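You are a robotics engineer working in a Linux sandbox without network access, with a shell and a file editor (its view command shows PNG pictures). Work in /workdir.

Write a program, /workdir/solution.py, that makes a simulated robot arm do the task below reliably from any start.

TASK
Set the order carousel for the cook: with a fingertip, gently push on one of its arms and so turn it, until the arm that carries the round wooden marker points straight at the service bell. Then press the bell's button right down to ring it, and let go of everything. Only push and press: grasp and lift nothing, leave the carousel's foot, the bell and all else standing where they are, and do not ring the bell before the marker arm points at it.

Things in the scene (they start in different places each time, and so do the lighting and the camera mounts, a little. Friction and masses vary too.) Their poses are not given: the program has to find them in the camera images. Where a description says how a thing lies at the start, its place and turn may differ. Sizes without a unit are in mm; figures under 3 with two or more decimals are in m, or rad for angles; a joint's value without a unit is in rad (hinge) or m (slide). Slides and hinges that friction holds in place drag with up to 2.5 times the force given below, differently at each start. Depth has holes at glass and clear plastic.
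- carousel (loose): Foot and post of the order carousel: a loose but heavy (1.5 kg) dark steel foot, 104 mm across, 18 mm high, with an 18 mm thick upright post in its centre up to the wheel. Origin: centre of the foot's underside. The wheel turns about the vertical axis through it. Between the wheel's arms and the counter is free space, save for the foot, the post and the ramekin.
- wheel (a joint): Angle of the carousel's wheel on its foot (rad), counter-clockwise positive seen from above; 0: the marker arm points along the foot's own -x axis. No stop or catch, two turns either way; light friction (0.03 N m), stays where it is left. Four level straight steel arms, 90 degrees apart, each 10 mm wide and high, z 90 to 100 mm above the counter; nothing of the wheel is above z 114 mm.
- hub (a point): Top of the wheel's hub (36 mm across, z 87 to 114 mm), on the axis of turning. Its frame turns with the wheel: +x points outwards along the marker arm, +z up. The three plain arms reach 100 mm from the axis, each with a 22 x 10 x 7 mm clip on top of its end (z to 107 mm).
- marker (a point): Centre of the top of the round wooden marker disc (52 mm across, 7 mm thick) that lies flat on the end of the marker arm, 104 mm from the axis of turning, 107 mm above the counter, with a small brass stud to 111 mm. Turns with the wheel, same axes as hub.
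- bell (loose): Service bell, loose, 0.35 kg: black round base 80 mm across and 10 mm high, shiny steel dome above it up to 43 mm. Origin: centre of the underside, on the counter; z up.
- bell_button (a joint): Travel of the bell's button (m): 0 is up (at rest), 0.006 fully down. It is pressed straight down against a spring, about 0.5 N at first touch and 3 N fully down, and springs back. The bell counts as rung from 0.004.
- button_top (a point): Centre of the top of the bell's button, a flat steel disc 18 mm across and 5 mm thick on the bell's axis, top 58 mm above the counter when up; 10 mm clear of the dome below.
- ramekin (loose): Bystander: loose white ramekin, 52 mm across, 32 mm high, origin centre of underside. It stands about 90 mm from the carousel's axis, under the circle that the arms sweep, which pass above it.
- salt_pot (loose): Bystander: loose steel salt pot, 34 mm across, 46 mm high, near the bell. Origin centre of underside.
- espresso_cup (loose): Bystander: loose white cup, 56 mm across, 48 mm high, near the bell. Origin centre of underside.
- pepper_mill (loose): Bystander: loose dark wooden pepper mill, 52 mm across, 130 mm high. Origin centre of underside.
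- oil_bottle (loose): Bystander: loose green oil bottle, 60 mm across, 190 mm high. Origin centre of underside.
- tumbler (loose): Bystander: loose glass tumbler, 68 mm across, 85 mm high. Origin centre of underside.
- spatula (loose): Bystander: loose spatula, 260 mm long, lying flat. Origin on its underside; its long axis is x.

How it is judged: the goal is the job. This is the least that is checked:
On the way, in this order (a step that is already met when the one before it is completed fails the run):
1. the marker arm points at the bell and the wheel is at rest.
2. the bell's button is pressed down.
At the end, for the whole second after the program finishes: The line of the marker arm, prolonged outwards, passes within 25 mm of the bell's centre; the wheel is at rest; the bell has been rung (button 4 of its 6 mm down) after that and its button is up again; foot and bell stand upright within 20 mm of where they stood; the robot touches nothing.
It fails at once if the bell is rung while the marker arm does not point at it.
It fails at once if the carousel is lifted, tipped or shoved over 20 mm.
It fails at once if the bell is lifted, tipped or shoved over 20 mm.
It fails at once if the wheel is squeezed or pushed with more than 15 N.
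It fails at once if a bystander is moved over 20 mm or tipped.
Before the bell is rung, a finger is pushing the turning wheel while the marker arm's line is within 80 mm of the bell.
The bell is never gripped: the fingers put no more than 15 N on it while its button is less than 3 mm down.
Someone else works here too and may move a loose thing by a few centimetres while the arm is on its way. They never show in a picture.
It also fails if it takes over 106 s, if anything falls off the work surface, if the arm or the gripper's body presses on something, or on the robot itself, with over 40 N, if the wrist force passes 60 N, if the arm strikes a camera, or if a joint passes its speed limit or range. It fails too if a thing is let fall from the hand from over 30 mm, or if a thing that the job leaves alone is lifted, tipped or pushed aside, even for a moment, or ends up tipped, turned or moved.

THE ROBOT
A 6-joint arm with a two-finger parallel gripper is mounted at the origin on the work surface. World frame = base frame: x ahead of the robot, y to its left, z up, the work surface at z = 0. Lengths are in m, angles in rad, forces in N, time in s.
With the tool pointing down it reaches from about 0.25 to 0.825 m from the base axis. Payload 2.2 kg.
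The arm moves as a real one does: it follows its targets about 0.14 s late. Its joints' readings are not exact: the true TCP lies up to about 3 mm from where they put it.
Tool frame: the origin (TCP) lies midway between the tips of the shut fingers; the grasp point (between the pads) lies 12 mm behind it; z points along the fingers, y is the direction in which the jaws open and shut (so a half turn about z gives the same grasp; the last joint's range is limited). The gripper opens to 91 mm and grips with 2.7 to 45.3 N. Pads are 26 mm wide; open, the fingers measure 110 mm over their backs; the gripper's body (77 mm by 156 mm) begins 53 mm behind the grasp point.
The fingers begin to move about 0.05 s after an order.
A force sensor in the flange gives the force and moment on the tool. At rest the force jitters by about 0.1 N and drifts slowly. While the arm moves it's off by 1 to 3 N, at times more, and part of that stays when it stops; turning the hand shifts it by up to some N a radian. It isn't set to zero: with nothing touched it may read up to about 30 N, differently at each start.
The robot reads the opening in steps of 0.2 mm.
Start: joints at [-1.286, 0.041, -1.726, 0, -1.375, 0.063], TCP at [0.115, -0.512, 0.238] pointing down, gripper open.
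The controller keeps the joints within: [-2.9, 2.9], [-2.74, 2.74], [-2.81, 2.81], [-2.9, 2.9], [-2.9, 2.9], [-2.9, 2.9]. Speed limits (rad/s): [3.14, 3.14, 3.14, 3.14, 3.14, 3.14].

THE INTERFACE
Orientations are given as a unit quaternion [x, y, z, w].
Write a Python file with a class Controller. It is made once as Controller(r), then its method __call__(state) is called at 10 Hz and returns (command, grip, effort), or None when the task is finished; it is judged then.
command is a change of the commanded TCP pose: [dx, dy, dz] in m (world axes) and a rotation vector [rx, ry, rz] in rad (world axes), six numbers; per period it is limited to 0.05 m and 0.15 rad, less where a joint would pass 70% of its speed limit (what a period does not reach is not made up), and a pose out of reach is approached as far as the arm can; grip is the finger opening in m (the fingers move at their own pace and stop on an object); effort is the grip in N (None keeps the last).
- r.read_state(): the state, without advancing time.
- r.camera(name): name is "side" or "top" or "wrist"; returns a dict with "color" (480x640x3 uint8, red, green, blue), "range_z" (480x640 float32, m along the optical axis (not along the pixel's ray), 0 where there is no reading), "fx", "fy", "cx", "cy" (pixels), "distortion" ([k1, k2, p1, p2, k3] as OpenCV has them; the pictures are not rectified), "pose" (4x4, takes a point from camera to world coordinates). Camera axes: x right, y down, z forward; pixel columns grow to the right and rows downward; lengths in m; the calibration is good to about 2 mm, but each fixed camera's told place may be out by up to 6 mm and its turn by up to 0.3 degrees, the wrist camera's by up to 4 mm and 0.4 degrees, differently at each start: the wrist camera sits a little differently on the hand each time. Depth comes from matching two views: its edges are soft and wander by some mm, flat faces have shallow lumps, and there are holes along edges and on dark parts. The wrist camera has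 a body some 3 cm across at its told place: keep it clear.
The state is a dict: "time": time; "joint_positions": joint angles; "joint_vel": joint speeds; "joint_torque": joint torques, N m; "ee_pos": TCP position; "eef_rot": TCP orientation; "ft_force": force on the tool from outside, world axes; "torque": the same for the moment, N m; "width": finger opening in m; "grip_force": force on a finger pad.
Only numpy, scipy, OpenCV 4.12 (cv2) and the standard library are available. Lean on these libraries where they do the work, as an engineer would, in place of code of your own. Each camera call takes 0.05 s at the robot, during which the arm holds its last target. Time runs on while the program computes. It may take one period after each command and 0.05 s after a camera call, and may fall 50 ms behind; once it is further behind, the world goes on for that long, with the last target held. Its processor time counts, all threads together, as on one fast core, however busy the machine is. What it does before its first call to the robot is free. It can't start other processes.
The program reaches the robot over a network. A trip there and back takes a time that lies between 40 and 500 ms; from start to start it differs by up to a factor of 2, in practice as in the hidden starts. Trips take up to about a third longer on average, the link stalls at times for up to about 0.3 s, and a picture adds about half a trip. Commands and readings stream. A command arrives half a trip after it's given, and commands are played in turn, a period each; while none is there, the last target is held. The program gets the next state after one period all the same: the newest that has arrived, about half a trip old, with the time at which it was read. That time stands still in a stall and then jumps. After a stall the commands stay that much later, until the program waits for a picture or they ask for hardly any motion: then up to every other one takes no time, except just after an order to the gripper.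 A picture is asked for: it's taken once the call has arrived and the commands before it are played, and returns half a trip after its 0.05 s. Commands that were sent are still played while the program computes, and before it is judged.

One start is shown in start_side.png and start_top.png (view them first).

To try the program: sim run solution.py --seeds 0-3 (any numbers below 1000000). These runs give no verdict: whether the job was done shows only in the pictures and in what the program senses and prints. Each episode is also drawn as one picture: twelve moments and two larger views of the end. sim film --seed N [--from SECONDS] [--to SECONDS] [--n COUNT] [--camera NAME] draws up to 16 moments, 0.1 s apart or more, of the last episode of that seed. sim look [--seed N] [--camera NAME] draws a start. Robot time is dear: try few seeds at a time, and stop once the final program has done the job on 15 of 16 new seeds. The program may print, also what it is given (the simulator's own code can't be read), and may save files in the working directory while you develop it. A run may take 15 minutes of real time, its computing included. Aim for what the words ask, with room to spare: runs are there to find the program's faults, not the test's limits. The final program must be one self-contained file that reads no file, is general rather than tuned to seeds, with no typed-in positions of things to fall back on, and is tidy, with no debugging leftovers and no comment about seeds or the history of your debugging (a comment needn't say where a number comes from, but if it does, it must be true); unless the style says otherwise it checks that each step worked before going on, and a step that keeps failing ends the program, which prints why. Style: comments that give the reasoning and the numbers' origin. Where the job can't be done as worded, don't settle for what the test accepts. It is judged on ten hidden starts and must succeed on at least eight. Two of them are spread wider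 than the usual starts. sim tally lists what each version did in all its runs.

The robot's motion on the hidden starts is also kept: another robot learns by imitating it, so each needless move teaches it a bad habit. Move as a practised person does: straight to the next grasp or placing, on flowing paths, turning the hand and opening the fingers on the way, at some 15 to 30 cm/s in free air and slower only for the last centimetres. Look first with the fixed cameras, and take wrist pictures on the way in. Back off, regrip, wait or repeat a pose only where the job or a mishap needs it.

View /workdir/start_side.png

View /workdir/start_top.png

```bash
cd /workdir; ls -la; sim --help; sim run --help; sim look --help; sim film --help; nproc; python3 -c "import cv2,scipy,numpy;print(cv2.__version__,scipy.__version__,numpy.__version__)"; python3 -c "import matplotlib"
```

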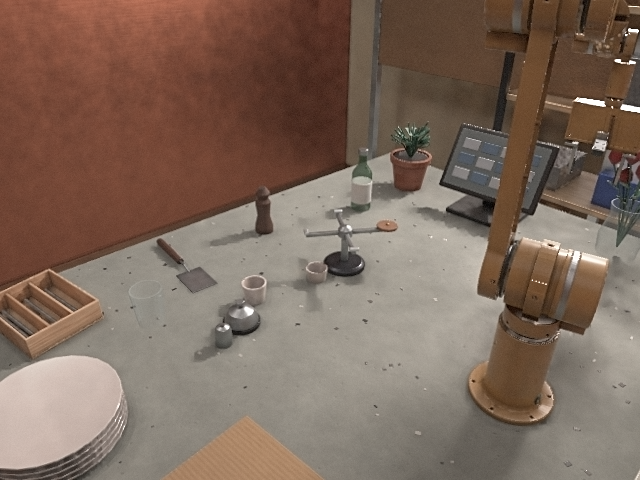

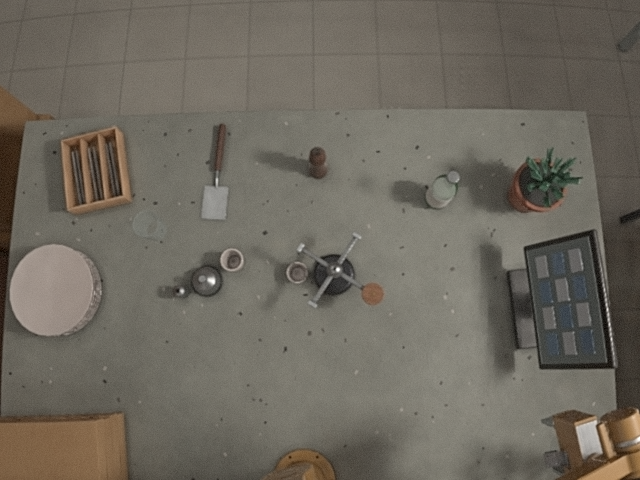

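```text
total 856
drwxr-xr-x  3 agent agent   4096 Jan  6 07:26 .
drwxr-xr-x 23 root  root    4096 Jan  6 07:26 ..
drwxr-xr-x  2 agent agent   4096 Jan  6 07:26 pics
-rw-r--r--  1 agent agent 431442 Jan  1  1970 start_side.png
-rw-r--r--  1 agent agent 429172 Jan  1  1970 start_top.png
usage: sim [-h] {run,look,film,tally} ...

positional arguments:
  {run,look,film,tally}

options:
  -h, --help            show this help message and exit
usage: sim run [-h] [--seeds SEEDS] [--film] program

positional arguments:
  program

options:
  -h, --help     show this help message and exit
  --seeds SEEDS
  --film
usage: sim look [-h] [--seed SEED] [--camera CAMERA]

options:
  -h, --help       show this help message and exit
  --seed SEED
  --camera CAMERA
usage: sim film [-h] [--seed SEED] [--from START] [--to STOP] [--n N]
                [--camera CAMERA]

options:
  -h, --help       show this help message and exit
  --seed SEED
  --from START
  --to STOP
  --n N
  --camera CAMERA
4
4.12.0 1.16.1 2.3.5
Traceback (most recent call last):
  File "<string>", line 1, in <module>
    import matplotlib
ModuleNotFoundError: No module named 'matplotlib'
```

```bash
cd /workdir; mkdir -p dev data; cat > dev/dump.py <<'E'
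import numpy as np, pickle, time, os
class Controller:
    def __init__(s,r):
        s.r=r; s.n=0
        st=r.read_state(); print(st)
        d={'state':st}
        for c in ('top','side','wrist'):
            d[c]=r.camera(c); print(c,r.read_state()['time'])
        d['top2']=r.camera('top')
        k=len(os.listdir('/workdir/data'))
        pickle.dump(d,open('/workdir/data/s%03d_%d.pkl'%(k,os.getpid()),'wb'))
        for c in ('top','side','wrist'): print({k:v for k,v in d[c].items() if k not in('color','range_z')})
    def __call__(s,st):
        return None
E
sim run dev/dump.py --seeds 0-1; ls data pics; sim tally
```

```bash
cd /workdir; time sim look --seed 2; sim look --seed 3 --camera wrist; ls pics
```

```text
seed 0: ran (3.37 s)
  peaks (forces smoothed over 0.04 s; joint_speed as a share of its limit): {'wrist_N': 0.02, 'joint_speed': 0.0}
  printed:
    {'time': 0.0, 'joint_positions': array([-1.28640478e+00,  4.16268491e-02, -1.72704834e+00,  1.30281488e-04,
           -1.37459443e+00,  6.25872917e-02]), 'joint_vel': array([ 2.69683320e-04, -2.72410083e-04, -1.35047131e-03, -6.75424040e-04,
           -8.31408803e-04, -6.63812394e-05]), 'joint_torque': array([ 8.72192404e-04, -1.98785903e+01,  1.27626398e+01, -4.45939469e-01,
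           -1.62296587e-02,  1.56765635e-03]), 'ee_pos': array([ 0.11541377, -0.51173576,  0.23764562]), 'eef_rot': array([ 7.81013536e-01, -6.24513530e-01, -6.49647582e-04, -5.33939658e-04]), 'ft_force': array([ 2.52686994,  4.30555607, -7.17665186]), 'torque': array([ 0.15050357, -0.01604014,  0.04400934]), 'grip_force': 0.0, 'width': 0.091415}
    top 0.35
    side 0.9083
    wrist 1.4083
    {'fx': 502.4545087968273, 'fy': 502.4545087968273, 'cx': 318.16045525093404, 'cy': 240.64674176235104, 'distortion': array([-0.13992024,  0.        ,  0.        ,  0.        ,  0.        ]), 'pose': array([[-0.00729349, -0.9825476 ,  0.18586829,  0.34779377],
           [-0.99997203,  0.0068584 , -0.00298369, -0.0430013 ],
           [ 0.00165686, -0.18588486, -0.98257014,  1.23103145],
           [ 0.        ,  0.        ,  0.        ,  1.        ]])}
    {'fx': 500.33804916872793, 'fy': 500.33804916872793, 'cx': 320.7784110067246, 'cy': 234.8097425868009, 'distortion': array([-0.05652558,  0.        ,  0.        ,  0.        ,  0.        ]), 'pose': array([[-0.68536912, -0.35675721,  0.63481766, -0.20654726],
           [-0.72804872,  0.31818545, -0.60720925,  0.6917262 ],
           [ 0.01463654, -0.87834066, -0.47781111,  0.66690384],
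           [ 0.        ,  0.        ,  0.        ,  1.        ]])}
    {'fx': 434.93340759787736, 'fy': 434.93340759787736, 'cx': 320.6854285944204, 'cy': 238.57858654419357, 'distortion': array([-0.07702527,  0.        ,  0.        ,  0.        ,  0.        ]), 'pose': array([[-9.75369676e-01, -2.12148657e-01, -6.03899198e-02,
             1.39880488e-01],
           [-2.20576506e-01,  9.38094516e-01,  2.67066816e-01,
            -5.82168613e-01],
           [-6.41374729e-06,  2.73809471e-01, -9.61783954e-01,
             3.89902351e-01],
           [ 0.00000000e+00,  0.00000000e+00,  0.00000000e+00,
             1.00000000e+00]])}
seed 1: ran (4.94 s)
  peaks (forces smoothed over 0.04 s; joint_speed as a share of its limit): {'wrist_N': 0.03, 'joint_speed': 0.0}
  printed:
    {'time': 0.0, 'joint_positions': array([-1.28639898e+00,  4.16321727e-02, -1.72705644e+00,  1.24499401e-04,
           -1.37459279e+00,  6.26026564e-02]), 'joint_vel': array([-0.00050838,  0.00027607, -0.00118452, -0.00025398,  0.00133369,
            0.00091535]), 'joint_torque': array([ 1.66605306e-03, -1.98833908e+01,  1.27644516e+01, -4.45395811e-01,
           -1.21843215e-02,  3.51239783e-03]), 'ee_pos': array([ 0.11541433, -0.5117329 ,  0.23763897]), 'eef_rot': array([ 7.81010902e-01, -6.24516817e-01, -6.56104610e-04, -5.34996379e-04]), 'ft_force': array([ 0.48891678, -4.49753042, -1.86119806]), 'torque': array([ 0.01365972, -0.00086569,  0.01609688]), 'grip_force': 0.0, 'width': 0.091415}
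    top 0.5917
    side 1.55
    wrist 2.4333
    {'fx': 502.4545087968273, 'fy': 502.4545087968273, 'cx': 318.16045525093404, 'cy': 240.64674176235104, 'distortion': array([-0.13992024,  0.        ,  0.        ,  0.        ,  0.        ]), 'pose': array([[-1.98102877e-02, -9.80823583e-01,  1.93888245e-01,
             3.30287749e-01],
           [-9.99792574e-01,  2.03512103e-02,  7.98235634e-04,
            -3.24287509e-02],
           [-4.72878878e-03, -1.93832214e-01, -9.81023298e-01,
             1.25209085e+00],
           [ 0.00000000e+00,  0.00000000e+00,  0.00000000e+00,
             1.00000000e+00]])}
    {'fx': 500.33804916872793, 'fy': 500.33804916872793, 'cx': 320.7784110067246, 'cy': 234.8097425868009, 'distortion': array([-0.05652558,  0.        ,  0.        ,  0.        ,  0.        ]), 'pose': array([[-0.70151258, -0.33361029,  0.62974938, -0.20698057],
           [-0.71238205,  0.35281384, -0.60665823,  0.7060551 ],
           [-0.01979687, -0.87420053, -0.48516133,  0.68132218],
           [ 0.        ,  0.        ,  0.        ,  1.        ]])}
    {'fx': 434.93340759787736, 'fy': 434.93340759787736, 'cx': 320.6854285944204, 'cy': 238.57858654419357, 'distortion': array([-0.07702527,  0.        ,  0.        ,  0.        ,  0.        ]), 'pose': array([[-9.75369721e-01, -2.12148474e-01, -6.03898455e-02,
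             1.39875771e-01],
           [-2.20576309e-01,  9.38094561e-01,  2.67066819e-01,
            -5.82169152e-01],
           [-6.43253717e-06,  2.73809458e-01, -9.61783957e-01,
             3.89901117e-01],
           [ 0.00000000e+00,  0.00000000e+00,  0.00000000e+00,
             1.00000000e+00]])}
2 run
data:
s000_872.pkl
s001_874.pkl

pics:
version 1, dev/dump.py: 2 runs, on seeds 0-1; peak wrist force 0 N, highest fall 0 mm, largest shift of a thing to be left alone 0 mm
The program as it stands hasn't run.
```

```text
picture: /workdir/pics/look_1.png
picture: /workdir/pics/look_2.png
look_1.png
look_2.png

real	0m6.051s
user	0m0.074s
sys	0m0.013s
```

View /workdir/pics/look_1.png

View /workdir/pics/look_2.png

```bash
cd /workdir; cat > dev/dump.py <<'E'
import numpy as np, pickle, time, os
class Controller:
    def __init__(s,r):
        d={'state':r.read_state()}
        for c in ('top','side'):
            d[c]=r.camera(c)
        k=len(os.listdir('/workdir/data'))
        pickle.dump(d,open('/workdir/data/s%03d_%d.pkl'%(k,os.getpid()),'wb')); print(k,os.getpid())
    def __call__(s,st):
        return None
E
sim run dev/dump.py --seeds 2-11 | grep -v peaks; ls data
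```

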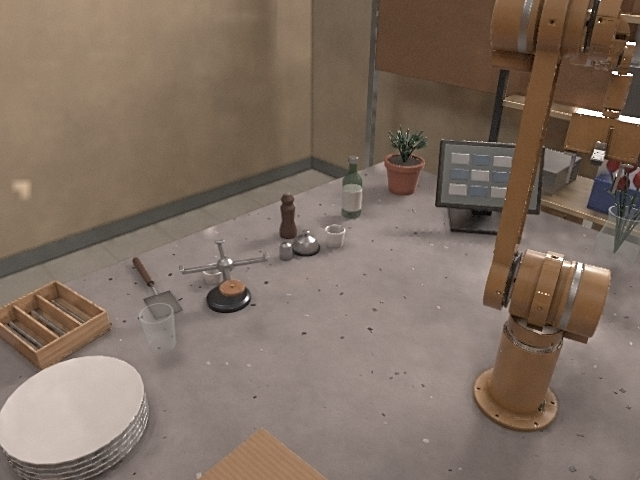

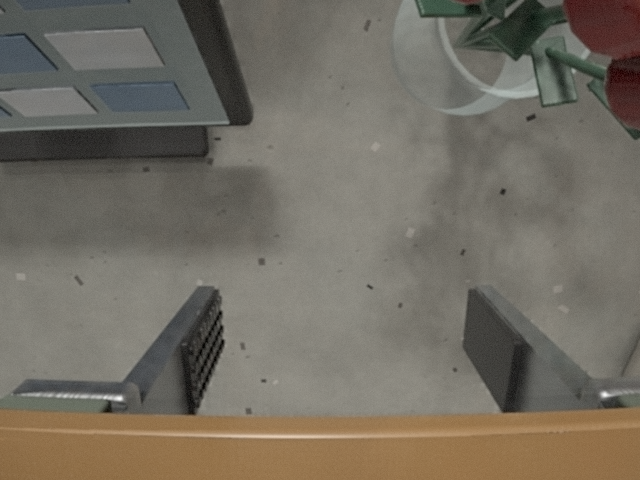

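```text
seed 2: ran (2.8 s)
  printed:
    2 1394
seed 3: ran (2.8 s)
  printed:
    3 1393
seed 4: ran (2.49 s)
  printed:
    5 1396
seed 5: ran (2.47 s)
  printed:
    4 1397
seed 6: ran (2.53 s)
  printed:
    6 1754
seed 7: ran (2.91 s)
  printed:
    7 1757
seed 8: ran (2.95 s)
  printed:
    8 1760
seed 9: ran (3.06 s)
  printed:
    9 1763
seed 10: ran (2.48 s)
  printed:
    10 2049
seed 11: ran (3.07 s)
  printed:
    11 2102
10 run
s000_872.pkl
s001_874.pkl
s002_1394.pkl
s003_1393.pkl
s004_1397.pkl
s005_1396.pkl
s006_1754.pkl
s007_1757.pkl
s008_1760.pkl
s009_1763.pkl
s010_2049.pkl
s011_2102.pkl
```

```bash
cd /workdir; cat > dev/common.py <<'E'
import numpy as np, pickle, glob, cv2
def load(i): return pickle.load(open(glob.glob('/workdir/data/s%03d_*.pkl'%i)[0],'rb'))
def cloud(c):
    K=np.array([[c['fx'],0,c['cx']],[0,c['fy'],c['cy']],[0,0,1]])
    u,v=np.meshgrid(np.arange(640.),np.arange(480.))
    n=cv2.undistortPoints(np.stack([u,v],-1).reshape(-1,1,2),K,np.array(c['distortion'])).reshape(480,640,2)
    z=c['range_z']
    P=np.dstack([n*z[...,None],z])@c['pose'][:3,:3].T+c['pose'][:3,3]
    P[z==0]=np.nan
    return P
def hcol(P,hi=0.13):
    h=cv2.applyColorMap(np.clip(np.nan_to_num(P[...,2]+0.01)/hi*255,0,255).astype(np.uint8),cv2.COLORMAP_TURBO); h[np.isnan(P[...,2])]=0
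    return h
E
cat > dev/v1.py <<'E'
from common import *
ims=[load(i)['top']['color'][90:480,:,::-1] for i in range(12)]
cv2.imwrite('../pics/a.png',np.vstack([np.hstack(ims[i*3:i*3+3]) for i in range(4)]))
rows=[]
for i in (0,2):
  d=load(i)
  for c,sl in (('top',np.s_[140:340,130:450]),('side',np.s_[160:360,130:450])):
    rows.append(cv2.resize(np.hstack([d[c]['color'][...,::-1][sl],hcol(cloud(d[c]))[sl]]),None,fx=2.5,fy=2.5,interpolation=cv2.INTER_NEAREST))
cv2.imwrite('../pics/b.png',np.vstack(rows))
E
cd dev; python3 v1.py
```

View /workdir/pics/a.png

View /workdir/pics/b.png

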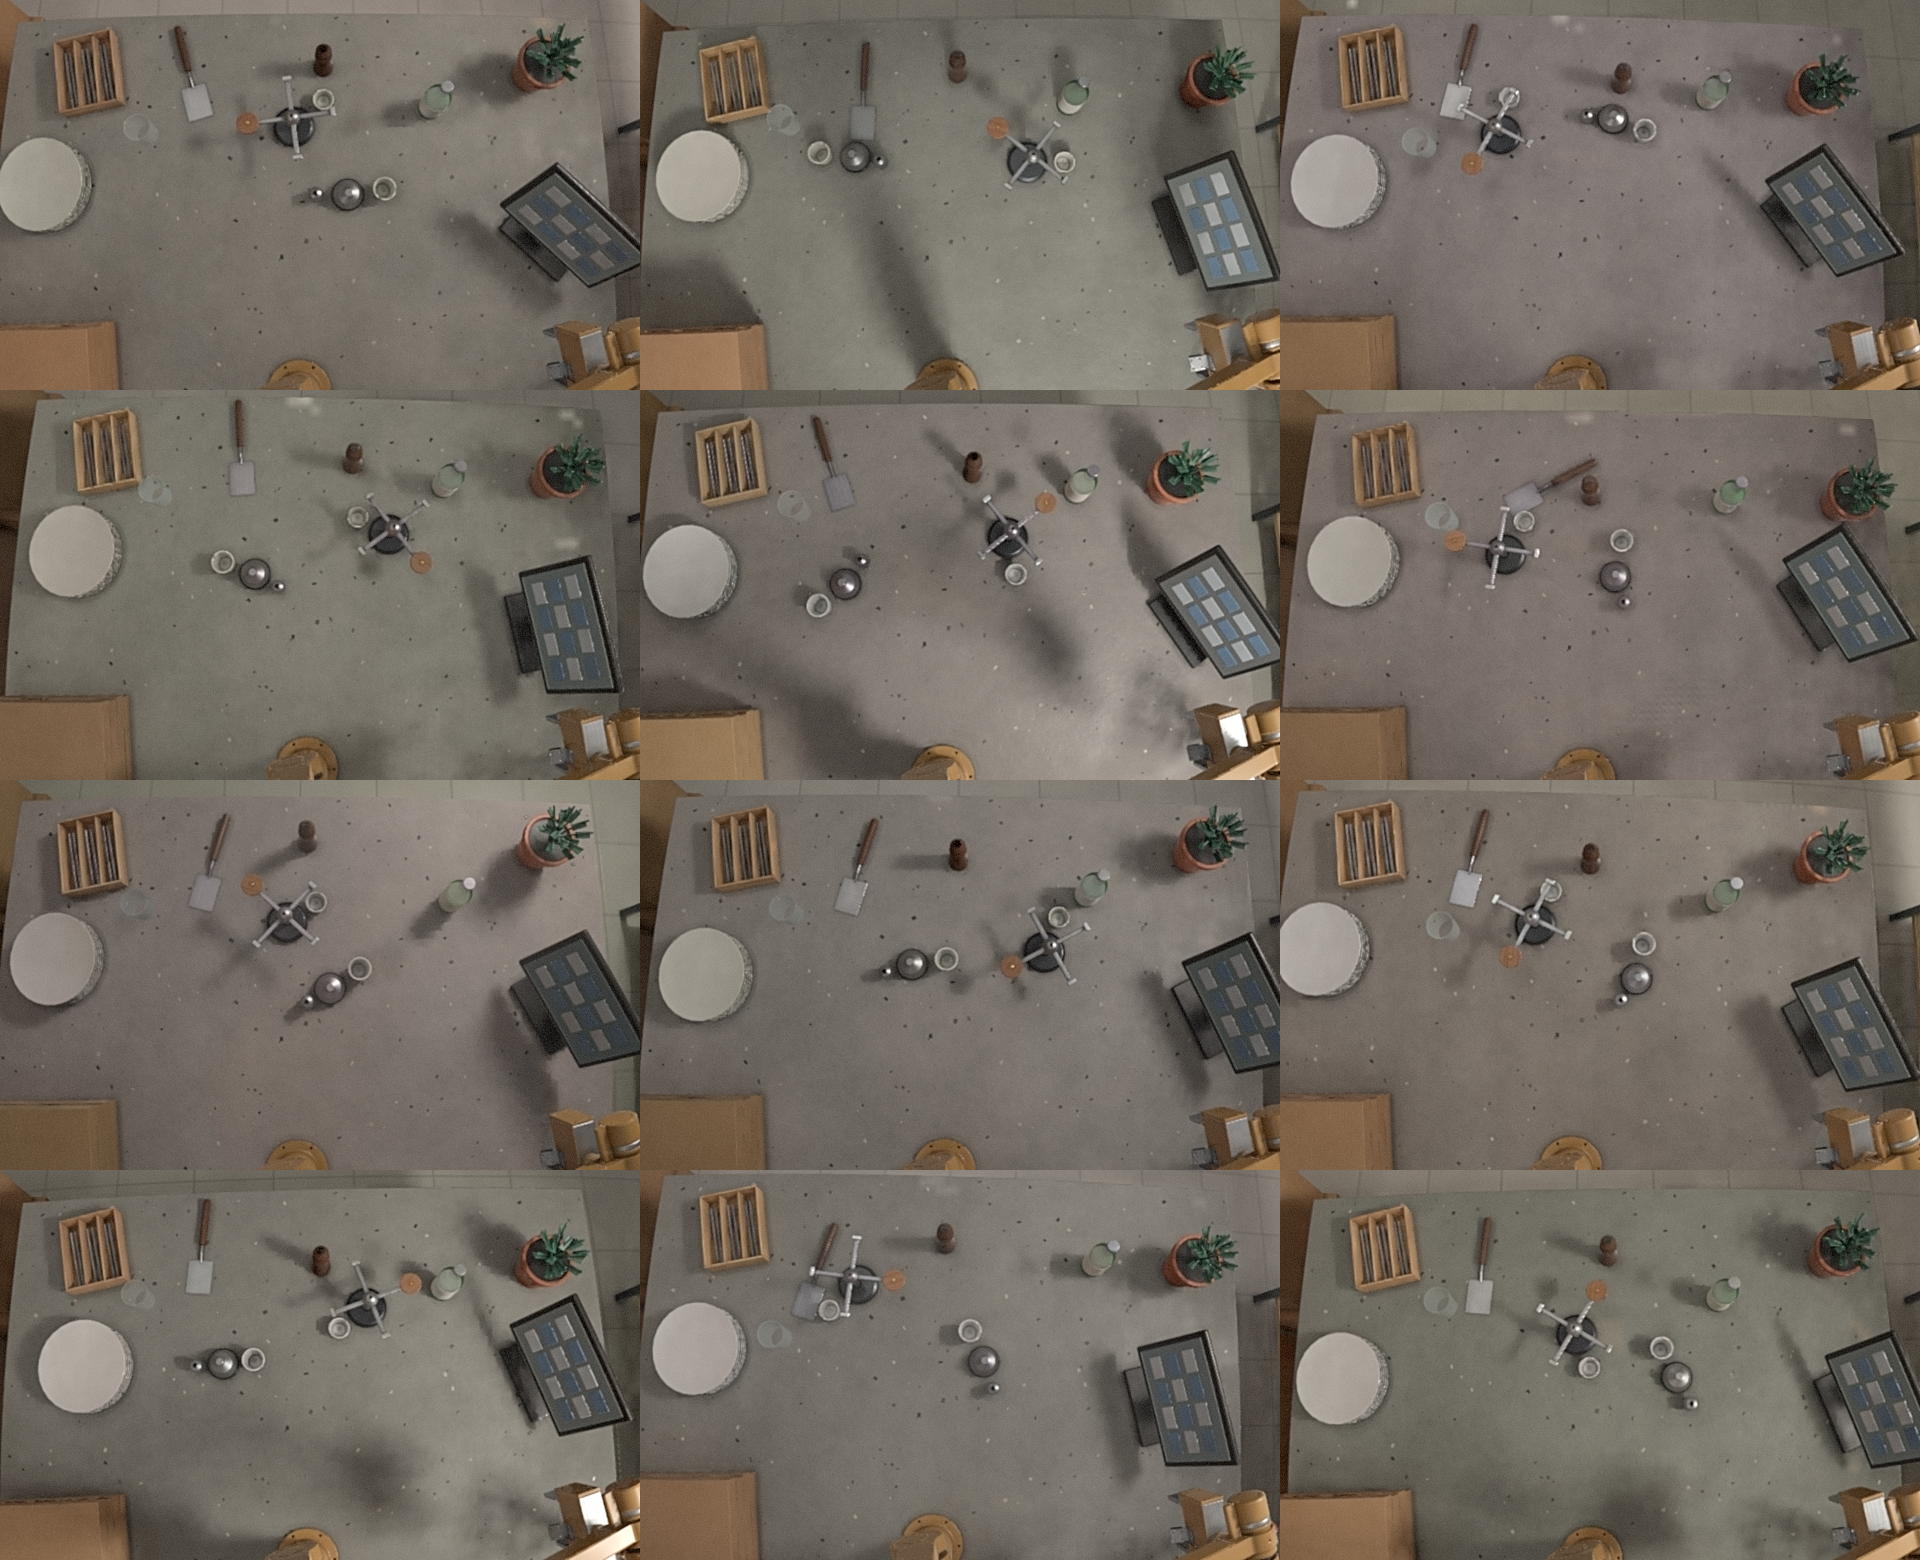

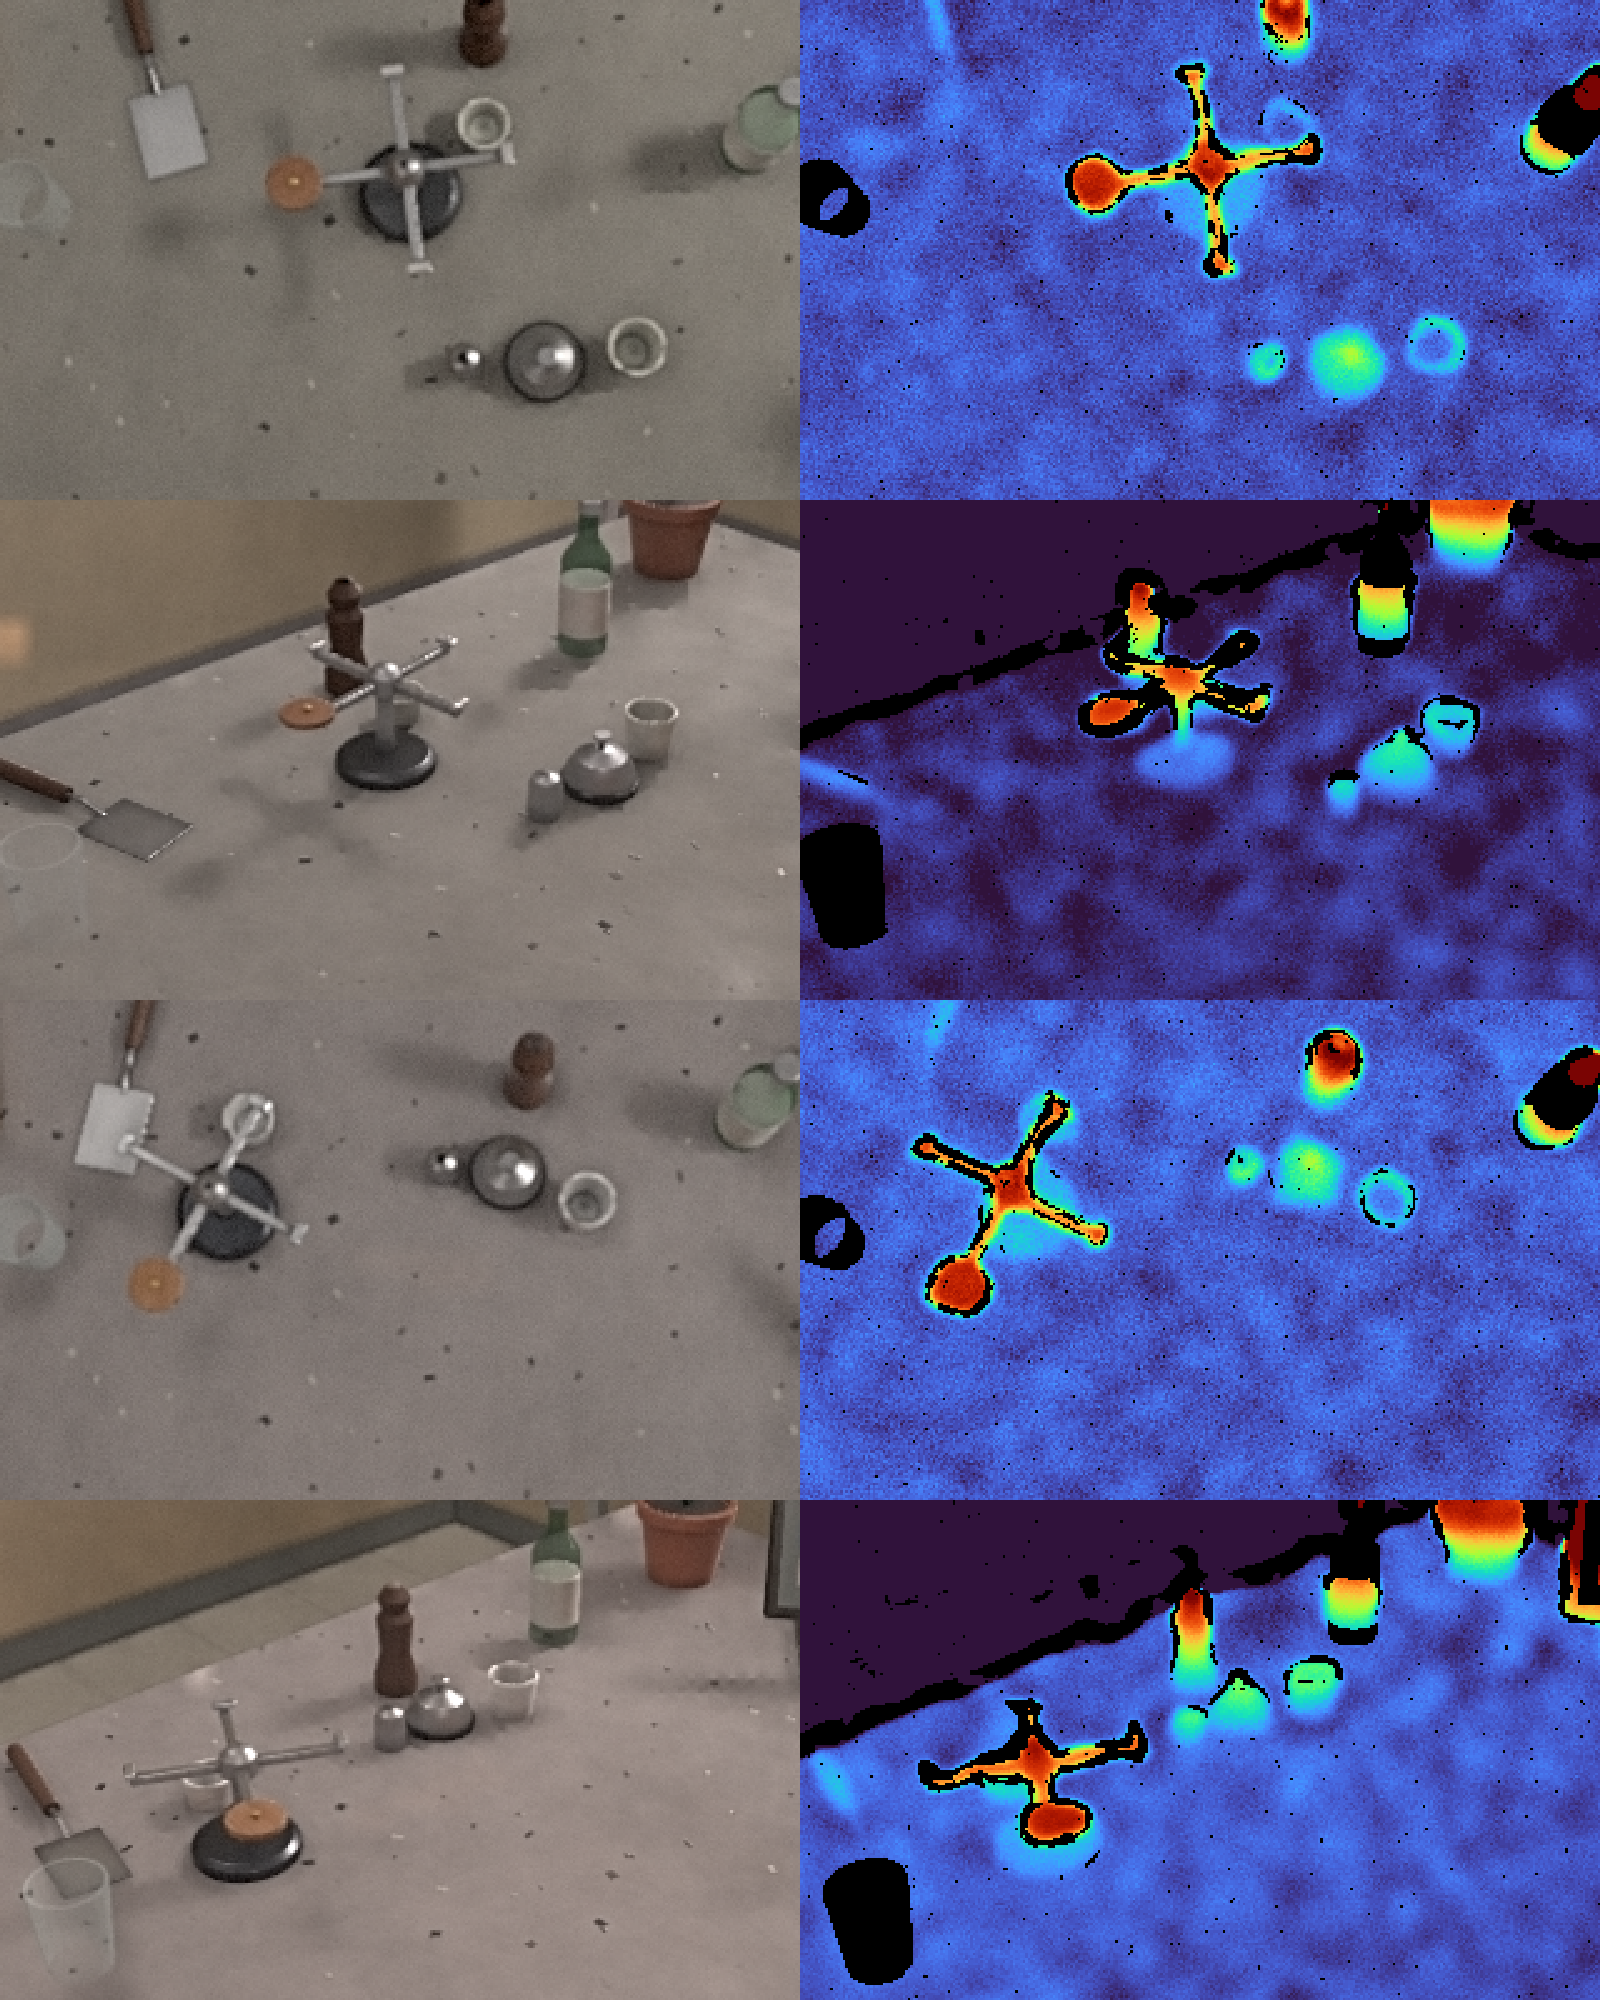

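```bash
cd /workdir/dev; cat > v2.py <<'E'
from common import *
out=[]
for i in (0,1,5,7,9,10):
  d=load(i); H=np.full((300,450),-1.)
  for c in ('top','side'):
    P=cloud(d[c]).reshape(-1,3); P=P[np.isfinite(P[:,0])]
    m=(abs(P[:,2])<0.02)&(P[:,0]>0.1)&(P[:,0]<0.8)&(abs(P[:,1])<0.5)
    A=np.c_[P[m,:2]-[.5,0],np.ones(m.sum())]; co=np.linalg.lstsq(A,P[m,2],rcond=None)[0]; print(i,c,co.round(4),np.std(P[m,2]-A@co).round(4))
    r=((0.95-P[:,0])/0.004).astype(int); q=((0.9-P[:,1])/0.004).astype(int); k=(r>=0)&(r<300)&(q>=0)&(q<450)
    np.maximum.at(H,(r[k],q[k]),P[k,2])
  h=cv2.applyColorMap(np.clip(H/0.4*255,0,255).astype(np.uint8),cv2.COLORMAP_TURBO); h[H<-.05]=0
  f=lambda x,y:(int((0.9-y)/.004),int((0.95-x)/.004))
  cv2.line(h,f(.115,-.512),f(.55,0),(255,255,255)); cv2.circle(h,f(.115,-.512),22,(255,255,255))
  print('monitor max',H[100:180,320:400].max())
  out.append(cv2.resize(h,None,fx=2,fy=2,interpolation=0))
cv2.imwrite('../pics/a.png',np.vstack([np.hstack(out[i*2:i*2+2]) for i in range(3)]))
E
python3 v2.py
```

View /workdir/pics/a.png

```text
0 top [0.0019 0.0015 0.002 ] 0.0036
0 side [-0.0018  0.0011 -0.0047] 0.0037
monitor max 0.522667287059158
1 top [ 0.0004  0.0058 -0.002 ] 0.004
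1 side [ 0.0018 -0.     -0.0017] 0.0037
monitor max 0.5684874356442736
5 top [ 0.0008  0.0011 -0.0037] 0.0042
5 side [ 0.0027  0.0022 -0.0043] 0.004
monitor max 0.5782939149093183
7 top [ 0.0059 -0.0002 -0.0057] 0.0041
7 side [ 0.0033 -0.0014  0.0002] 0.0034
monitor max 0.5276375758117273
9 top [ 0.0029 -0.     -0.0013] 0.004
9 side [ 0.0018  0.0041 -0.0101] 0.0048
monitor max 0.4866751760100382
10 top [ 0.0011  0.0043 -0.0017] 0.0041
10 side [ 0.0028  0.0035 -0.0046] 0.0041
monitor max 0.5066309812454459
```

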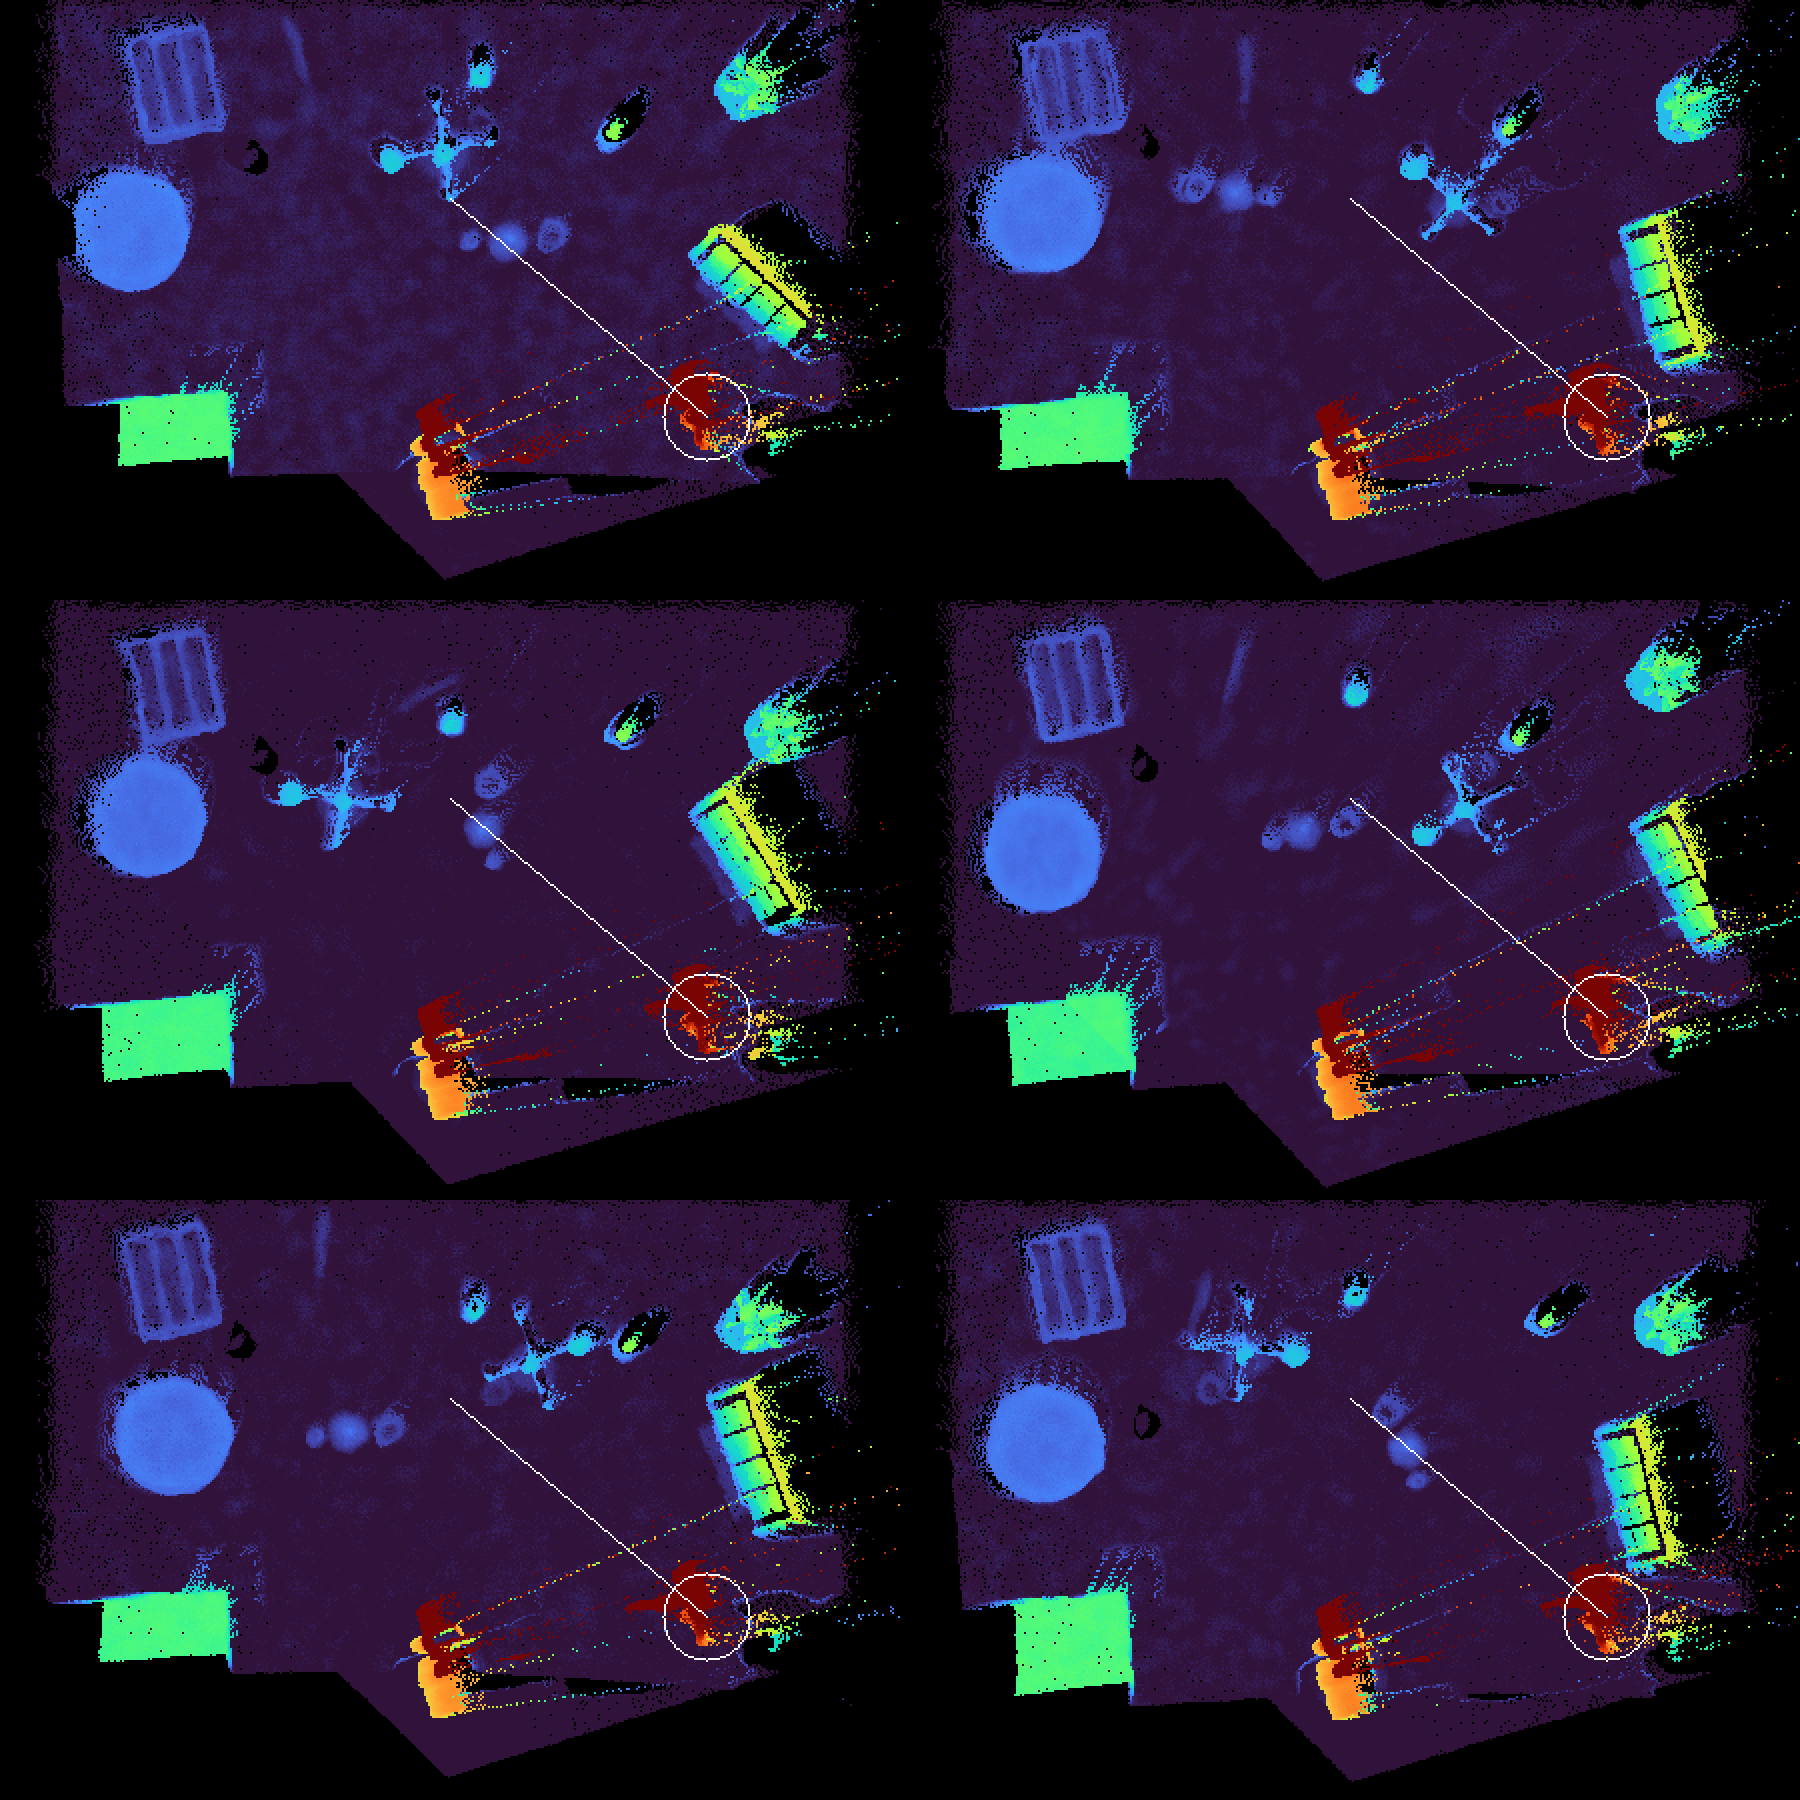

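```bash
cd /workdir/dev; cat > vis.py <<'E'
import numpy as np, cv2
from scipy import ndimage
def unit(a): return np.stack([np.cos(a),np.sin(a)],-1)
def wrap(a): return (a+np.pi)%(2*np.pi)-np.pi
class Picture:
    def __init__(s,shot):
        s.color=shot['color']; s.depth=shot['range_z']; s.pose=np.array(shot['pose'],float)
        s.K=np.array([[shot['fx'],0,shot['cx']],[0,shot['fy'],shot['cy']],[0,0,1.]]); s.dist=np.array(shot['distortion'],float)
        u,v=np.meshgrid(np.arange(640.),np.arange(480.))
        n=cv2.undistortPoints(np.stack([u,v],-1).reshape(-1,1,2),s.K,s.dist).reshape(480,640,2)
        P=np.dstack([n*s.depth[...,None],s.depth])@s.pose[:3,:3].T+s.pose[:3,3]
        P[s.depth==0]=np.nan
        q=P[::6,::6].reshape(-1,3); q=q[abs(q[:,2])<0.02]; A=np.c_[q[:,:2],np.ones(len(q))]; k=np.ones(len(q),bool)
        for _ in range(3):
            co=np.linalg.lstsq(A[k],q[k,2],rcond=None)[0]; k=abs(q[:,2]-A@co)<0.007
        P[...,2]-=P[...,:2]@co[:2]+co[2]
        s.P=P.astype(np.float32)
    def px(s,X):
        c=(X-s.pose[:3,3])@s.pose[:3,:3]; n=c[...,:2]/c[...,2:]
        r2=(n*n).sum(-1,keepdims=True)
        return (n*(1+s.dist[0]*r2)*s.K[0,0]+s.K[:2,2]).astype(np.float32)
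    def plan(s,img,z,lo,n,step,interp=cv2.INTER_NEAREST):
        x,y=np.meshgrid(lo[0]+step*np.arange(n[0]),lo[1]+step*np.arange(n[1]),indexing='ij')
        return cv2.remap(img,s.px(np.dstack([x,y,np.full_like(x,z)])),None,interp,borderValue=np.nan if img.dtype!=np.uint8 else 0)
S=0.003; LO=np.array([0.1,-0.7]); N=(280,467)
def rad(R):
    k=int(R/S); g=np.arange(-k,k+1)*S; return np.hypot(*np.meshgrid(g,g))
def find_wheel(p):
    H=p.plan(np.ascontiguousarray(p.P[...,2]),0.102,LO,N,S)
    up=np.where(np.isnan(H),0.4,(H>0.07)&(H<0.125)).astype(np.float32)
    r=rad(0.048); k=(r<0.022)/(r<0.022).sum()-((r>0.036)&(r<0.048))/((r>0.036)&(r<0.048)).sum()
    sc=cv2.filter2D(up,-1,k)
    ij=np.argwhere((sc==ndimage.maximum_filter(sc,9))&(sc>0.45))
    out=[]
    th=np.radians(np.arange(0,360,2.))
    rr=np.arange(0.03,0.101,0.01)
    for c in ij:
        m=LO+c*S; hub=m-0.104*unit(th)
        def at(a,r): 
            q=(hub[:,None,None]+unit(th[:,None]+a)[:,:,None]*r[:,None]-LO)/S
            return ndimage.map_coordinates(up,[q[...,0],q[...,1]],order=1).mean((1,2))
        s=at(np.arange(4)*np.pi/2,rr)-at((np.arange(4)+.5)*np.pi/2,rr[2:])
        b=s.argmax(); out.append((s[b]+sc[tuple(c)],s[b],*hub[b],th[b]))
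    return sorted(out,reverse=True)
def find_bell(p):
    H=p.plan(np.ascontiguousarray(p.P[...,2]),0.025,LO,N,S)
    r=rad(0.045); T=np.interp(r,[0,.009,.02,.03,.038,.045],[.052,.048,.037,.027,.012,.002]).astype(np.float32); M=(r<0.045).astype(np.float32)
    V=np.isfinite(H).astype(np.float32); H=np.nan_to_num(H)
    f=lambda a,k:cv2.filter2D(a,-1,k)
    n=f(V,M); e=np.sqrt(np.maximum(f(H*H,M)-2*f(H,T*M)+f(V,T*T*M),0)/np.maximum(n,1)); e[n<0.7*M.sum()]=1
    ij=np.argwhere((e==ndimage.minimum_filter(e,15))&(e<0.02))
    return sorted([(e[tuple(c)],*(LO+c*S)) for c in ij])
E
cat > v3.py <<'E'
from common import *; from vis import *; import time
for i in range(12):
    t=time.time(); p=Picture(load(i)['top']); w=find_wheel(p); b=find_bell(p)
    print(i,np.round(w[0],3),np.round([x[:2] for x in w[1:2]],2),np.round(b[0],4),np.round(b[1],3),'d %.3f turn %.0f'%(np.hypot(b[0][1]-w[0][2],b[0][2]-w[0][3]),np.degrees(wrap(np.arctan2(b[0][2]-w[0][3],b[0][1]-w[0][2])-w[0][4]))),round(time.time()-t,2))
E
python3 v3.py
```

```text
0 [1.692 0.731 0.642 0.013 1.71 ] [[1.21 0.29]] [ 0.0048  0.469  -0.118 ] [0.013 0.802 0.53 ] d 0.217 turn 119 0.35
1 [ 1.65   0.711  0.543 -0.207  0.873] [[1.   0.19]] [0.0045 0.565  0.23  ] [0.013 0.808 0.542] d 0.437 turn 37 0.24
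2 [1.575 0.617 0.622 0.202 2.688] [[1.05 0.12]] [ 0.0055  0.664  -0.082 ] [0.012 0.793 0.584] d 0.287 turn 124 0.3
3 [ 1.595  0.639  0.578 -0.198  3.805] [[1.04 0.24]] [0.0043 0.472  0.14  ] [0.014 0.817 0.533] d 0.354 turn -111 0.22
4 [ 1.57   0.64   0.576 -0.165  5.376] [[1.15 0.22]] [0.0044 0.463  0.236 ] [0.012 0.796 0.527] d 0.417 turn 158 0.23
5 [1.545 0.662 0.545 0.208 1.431] [[0.96 0.1 ]] [ 0.0039  0.49   -0.067 ] [0.013 0.742 0.569] d 0.280 turn 177 0.23
6 [1.491 0.573 0.6   0.027 0.838] [[1.18 0.24]] [ 0.0048  0.436  -0.079 ] [0.013 0.82  0.533] d 0.195 turn 165 0.24
7 [ 1.299  0.475  0.527 -0.24   2.059] [[1.05 0.13]] [0.0056 0.487  0.089 ] [0.013 0.799 0.587] d 0.331 turn -21 0.23
8 [1.566 0.617 0.592 0.103 2.688] [[1.08 0.19]] [ 0.0048  0.46   -0.154 ] [0.012 0.748 0.572] d 0.289 turn 89 0.29
9 [ 1.435  0.534  0.619 -0.16   5.096] [[1.01 0.18]] [0.0043 0.487  0.203 ] [0.013 0.82  0.536] d 0.386 turn 178 0.3
10 [1.469 0.519 0.641 0.214 4.643] [[1.05 0.21]] [ 0.0052  0.451  -0.115 ] [0.013 0.697 0.563] d 0.380 turn -26 0.26
11 [1.615 0.644 0.543 0.03  5.725] [[1.15 0.27]] [ 0.0047  0.427  -0.217 ] [0.014 0.793 0.53 ] d 0.273 turn -83 0.34
```

```bash
cd /workdir/dev; cat vis.py > ex.py; cat >> ex.py <<'E'
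import pickle,os
from scipy.spatial.transform import Rotation as Rot
def down(y): return Rot.from_euler('z',y)*Rot.from_euler('x',np.pi)
class Controller:
    def __init__(s,r):
        s.r=r; s.st=r.read_state(); s.p=s.st['ee_pos'].copy(); s.R=Rot.from_quat(s.st['eef_rot']); m=s.R.as_matrix(); s.y=np.arctan2(m[1,0],m[0,0]); s.g=s.run(); s.log=[]; s.pics={}; s.grip=0.
    def __call__(s,st):
        s.st=st; s.log.append((s.p.copy(),s.y,st))
        c=next(s.g,None)
        if c is None: pickle.dump((s.log,s.pics),open('/workdir/dev/ex_%d.pkl'%os.getpid(),'wb')); print(os.getpid())
        return c
    def step(s,p,y):
        R=down(y); c=np.r_[p-s.p,(R*s.R.inv()).as_rotvec()]; s.p=np.array(p);s.y=y;s.R=R; return c,s.grip,10.
    def path(s,f,T):
        n=int(T*10)
        for i in range(1,n+1):
            t=i/n; yield s.step(*f(t*t*(3-2*t)))
    def line(s,p,y,T):
        p0,y0=s.p.copy(),s.y; yield from s.path(lambda t:(p0+(np.array(p)-p0)*t,y0+(y-y0)*t),T)
    def pic(s,n,*cs):
        for c in cs: s.pics[n+c]=(s.r.camera(c),s.r.read_state(),s.p.copy(),s.y)
    def run(s):
        s.pic('0','top','wrist'); P=Picture(s.pics['0top'][0]); w=find_wheel(P)[0]; hub=np.array(w[2:4]); th=w[4]; bell=np.array(find_bell(P)[0][1:])
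        d=wrap(np.arctan2(*(bell-hub)[::-1])-th); sg=np.sign(d); q1=np.arctan2(hub[1],hub[0])
        k=min((1,2,3),key=lambda k:abs(wrap(th+k*np.pi/2+np.pi+d/2-q1))); y0=q1+wrap(th+k*np.pi/2+np.pi+d/2-q1)-d/2
        print(hub,th,bell,d,k,y0)
        def at(y,z): return np.r_[hub-0.068*unit(y)+sg*0.013*unit(y+np.pi/2),z],y
        yield from s.line(*at(y0-sg*0.35,0.2),4)
        s.pic('1','wrist','top','side')
        yield from s.line(*at(y0-sg*0.35,0.085),1.5)
        s.pic('2','wrist','side')
        yield from s.path(lambda t:at(y0-sg*0.35+t*(d+sg*0.35),0.085),1+abs(d))
        s.pic('3','wrist','top','side')
        yield from s.line(*at(y0+d-sg*0.1,0.085),.5)
        yield from s.line(*at(y0+d-sg*0.1,0.15),1)
        s.pic('4','wrist')
        yield from s.line(np.r_[bell,0.15],s.y,2)
        yield from s.line(np.r_[bell,0.10],s.y,1)
        s.pic('5','wrist','top','side')
        yield from s.line(np.r_[bell,0.066],s.y,1)
        for i in range(10): yield s.step(s.p,s.y)
        f0=s.st['ft_force'][2]
        while s.p[2]>0.044 and s.st['ft_force'][2]-f0<6: yield s.step(s.p-[0,0,0.0003],s.y)
        for i in range(10): yield s.step(s.p,s.y)
        s.pic('6','wrist','side')
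        yield from s.line(np.r_[bell,0.12],s.y,1)
        for i in range(5): yield s.step(s.p,s.y)
E
cd ..; sim run dev/ex.py --seeds 3; sim run dev/ex.py --seeds 8
```

```text
seed 3: ran (38.38 s, 0.07 s of it while the program computed)
  peaks (forces smoothed over 0.04 s; joint_speed as a share of its limit): {'wrist_N': 1.28, 'joint_speed': 0.39}
  printed:
    [ 0.57795312 -0.19797121] 3.8048177693476384 [0.472 0.14 ] -1.9302281047997143 3 -0.9075712110370513
    2401
seed 3 drawn, picture: /workdir/pics/film_13_3.png
1 run
seed 8: ran (37.13 s, 0.06 s of it while the program computed)
  peaks (forces smoothed over 0.04 s; joint_speed as a share of its limit): {'wrist_N': 17.6, 'joint_speed': 0.36}
  printed:
    [0.59247458 0.1034094 ] 2.6878070480712677 [ 0.46  -0.154] 1.549286714771375 3 -2.024581932313424
    3630
seed 8 drawn, picture: /workdir/pics/film_14_8.png
1 run
```

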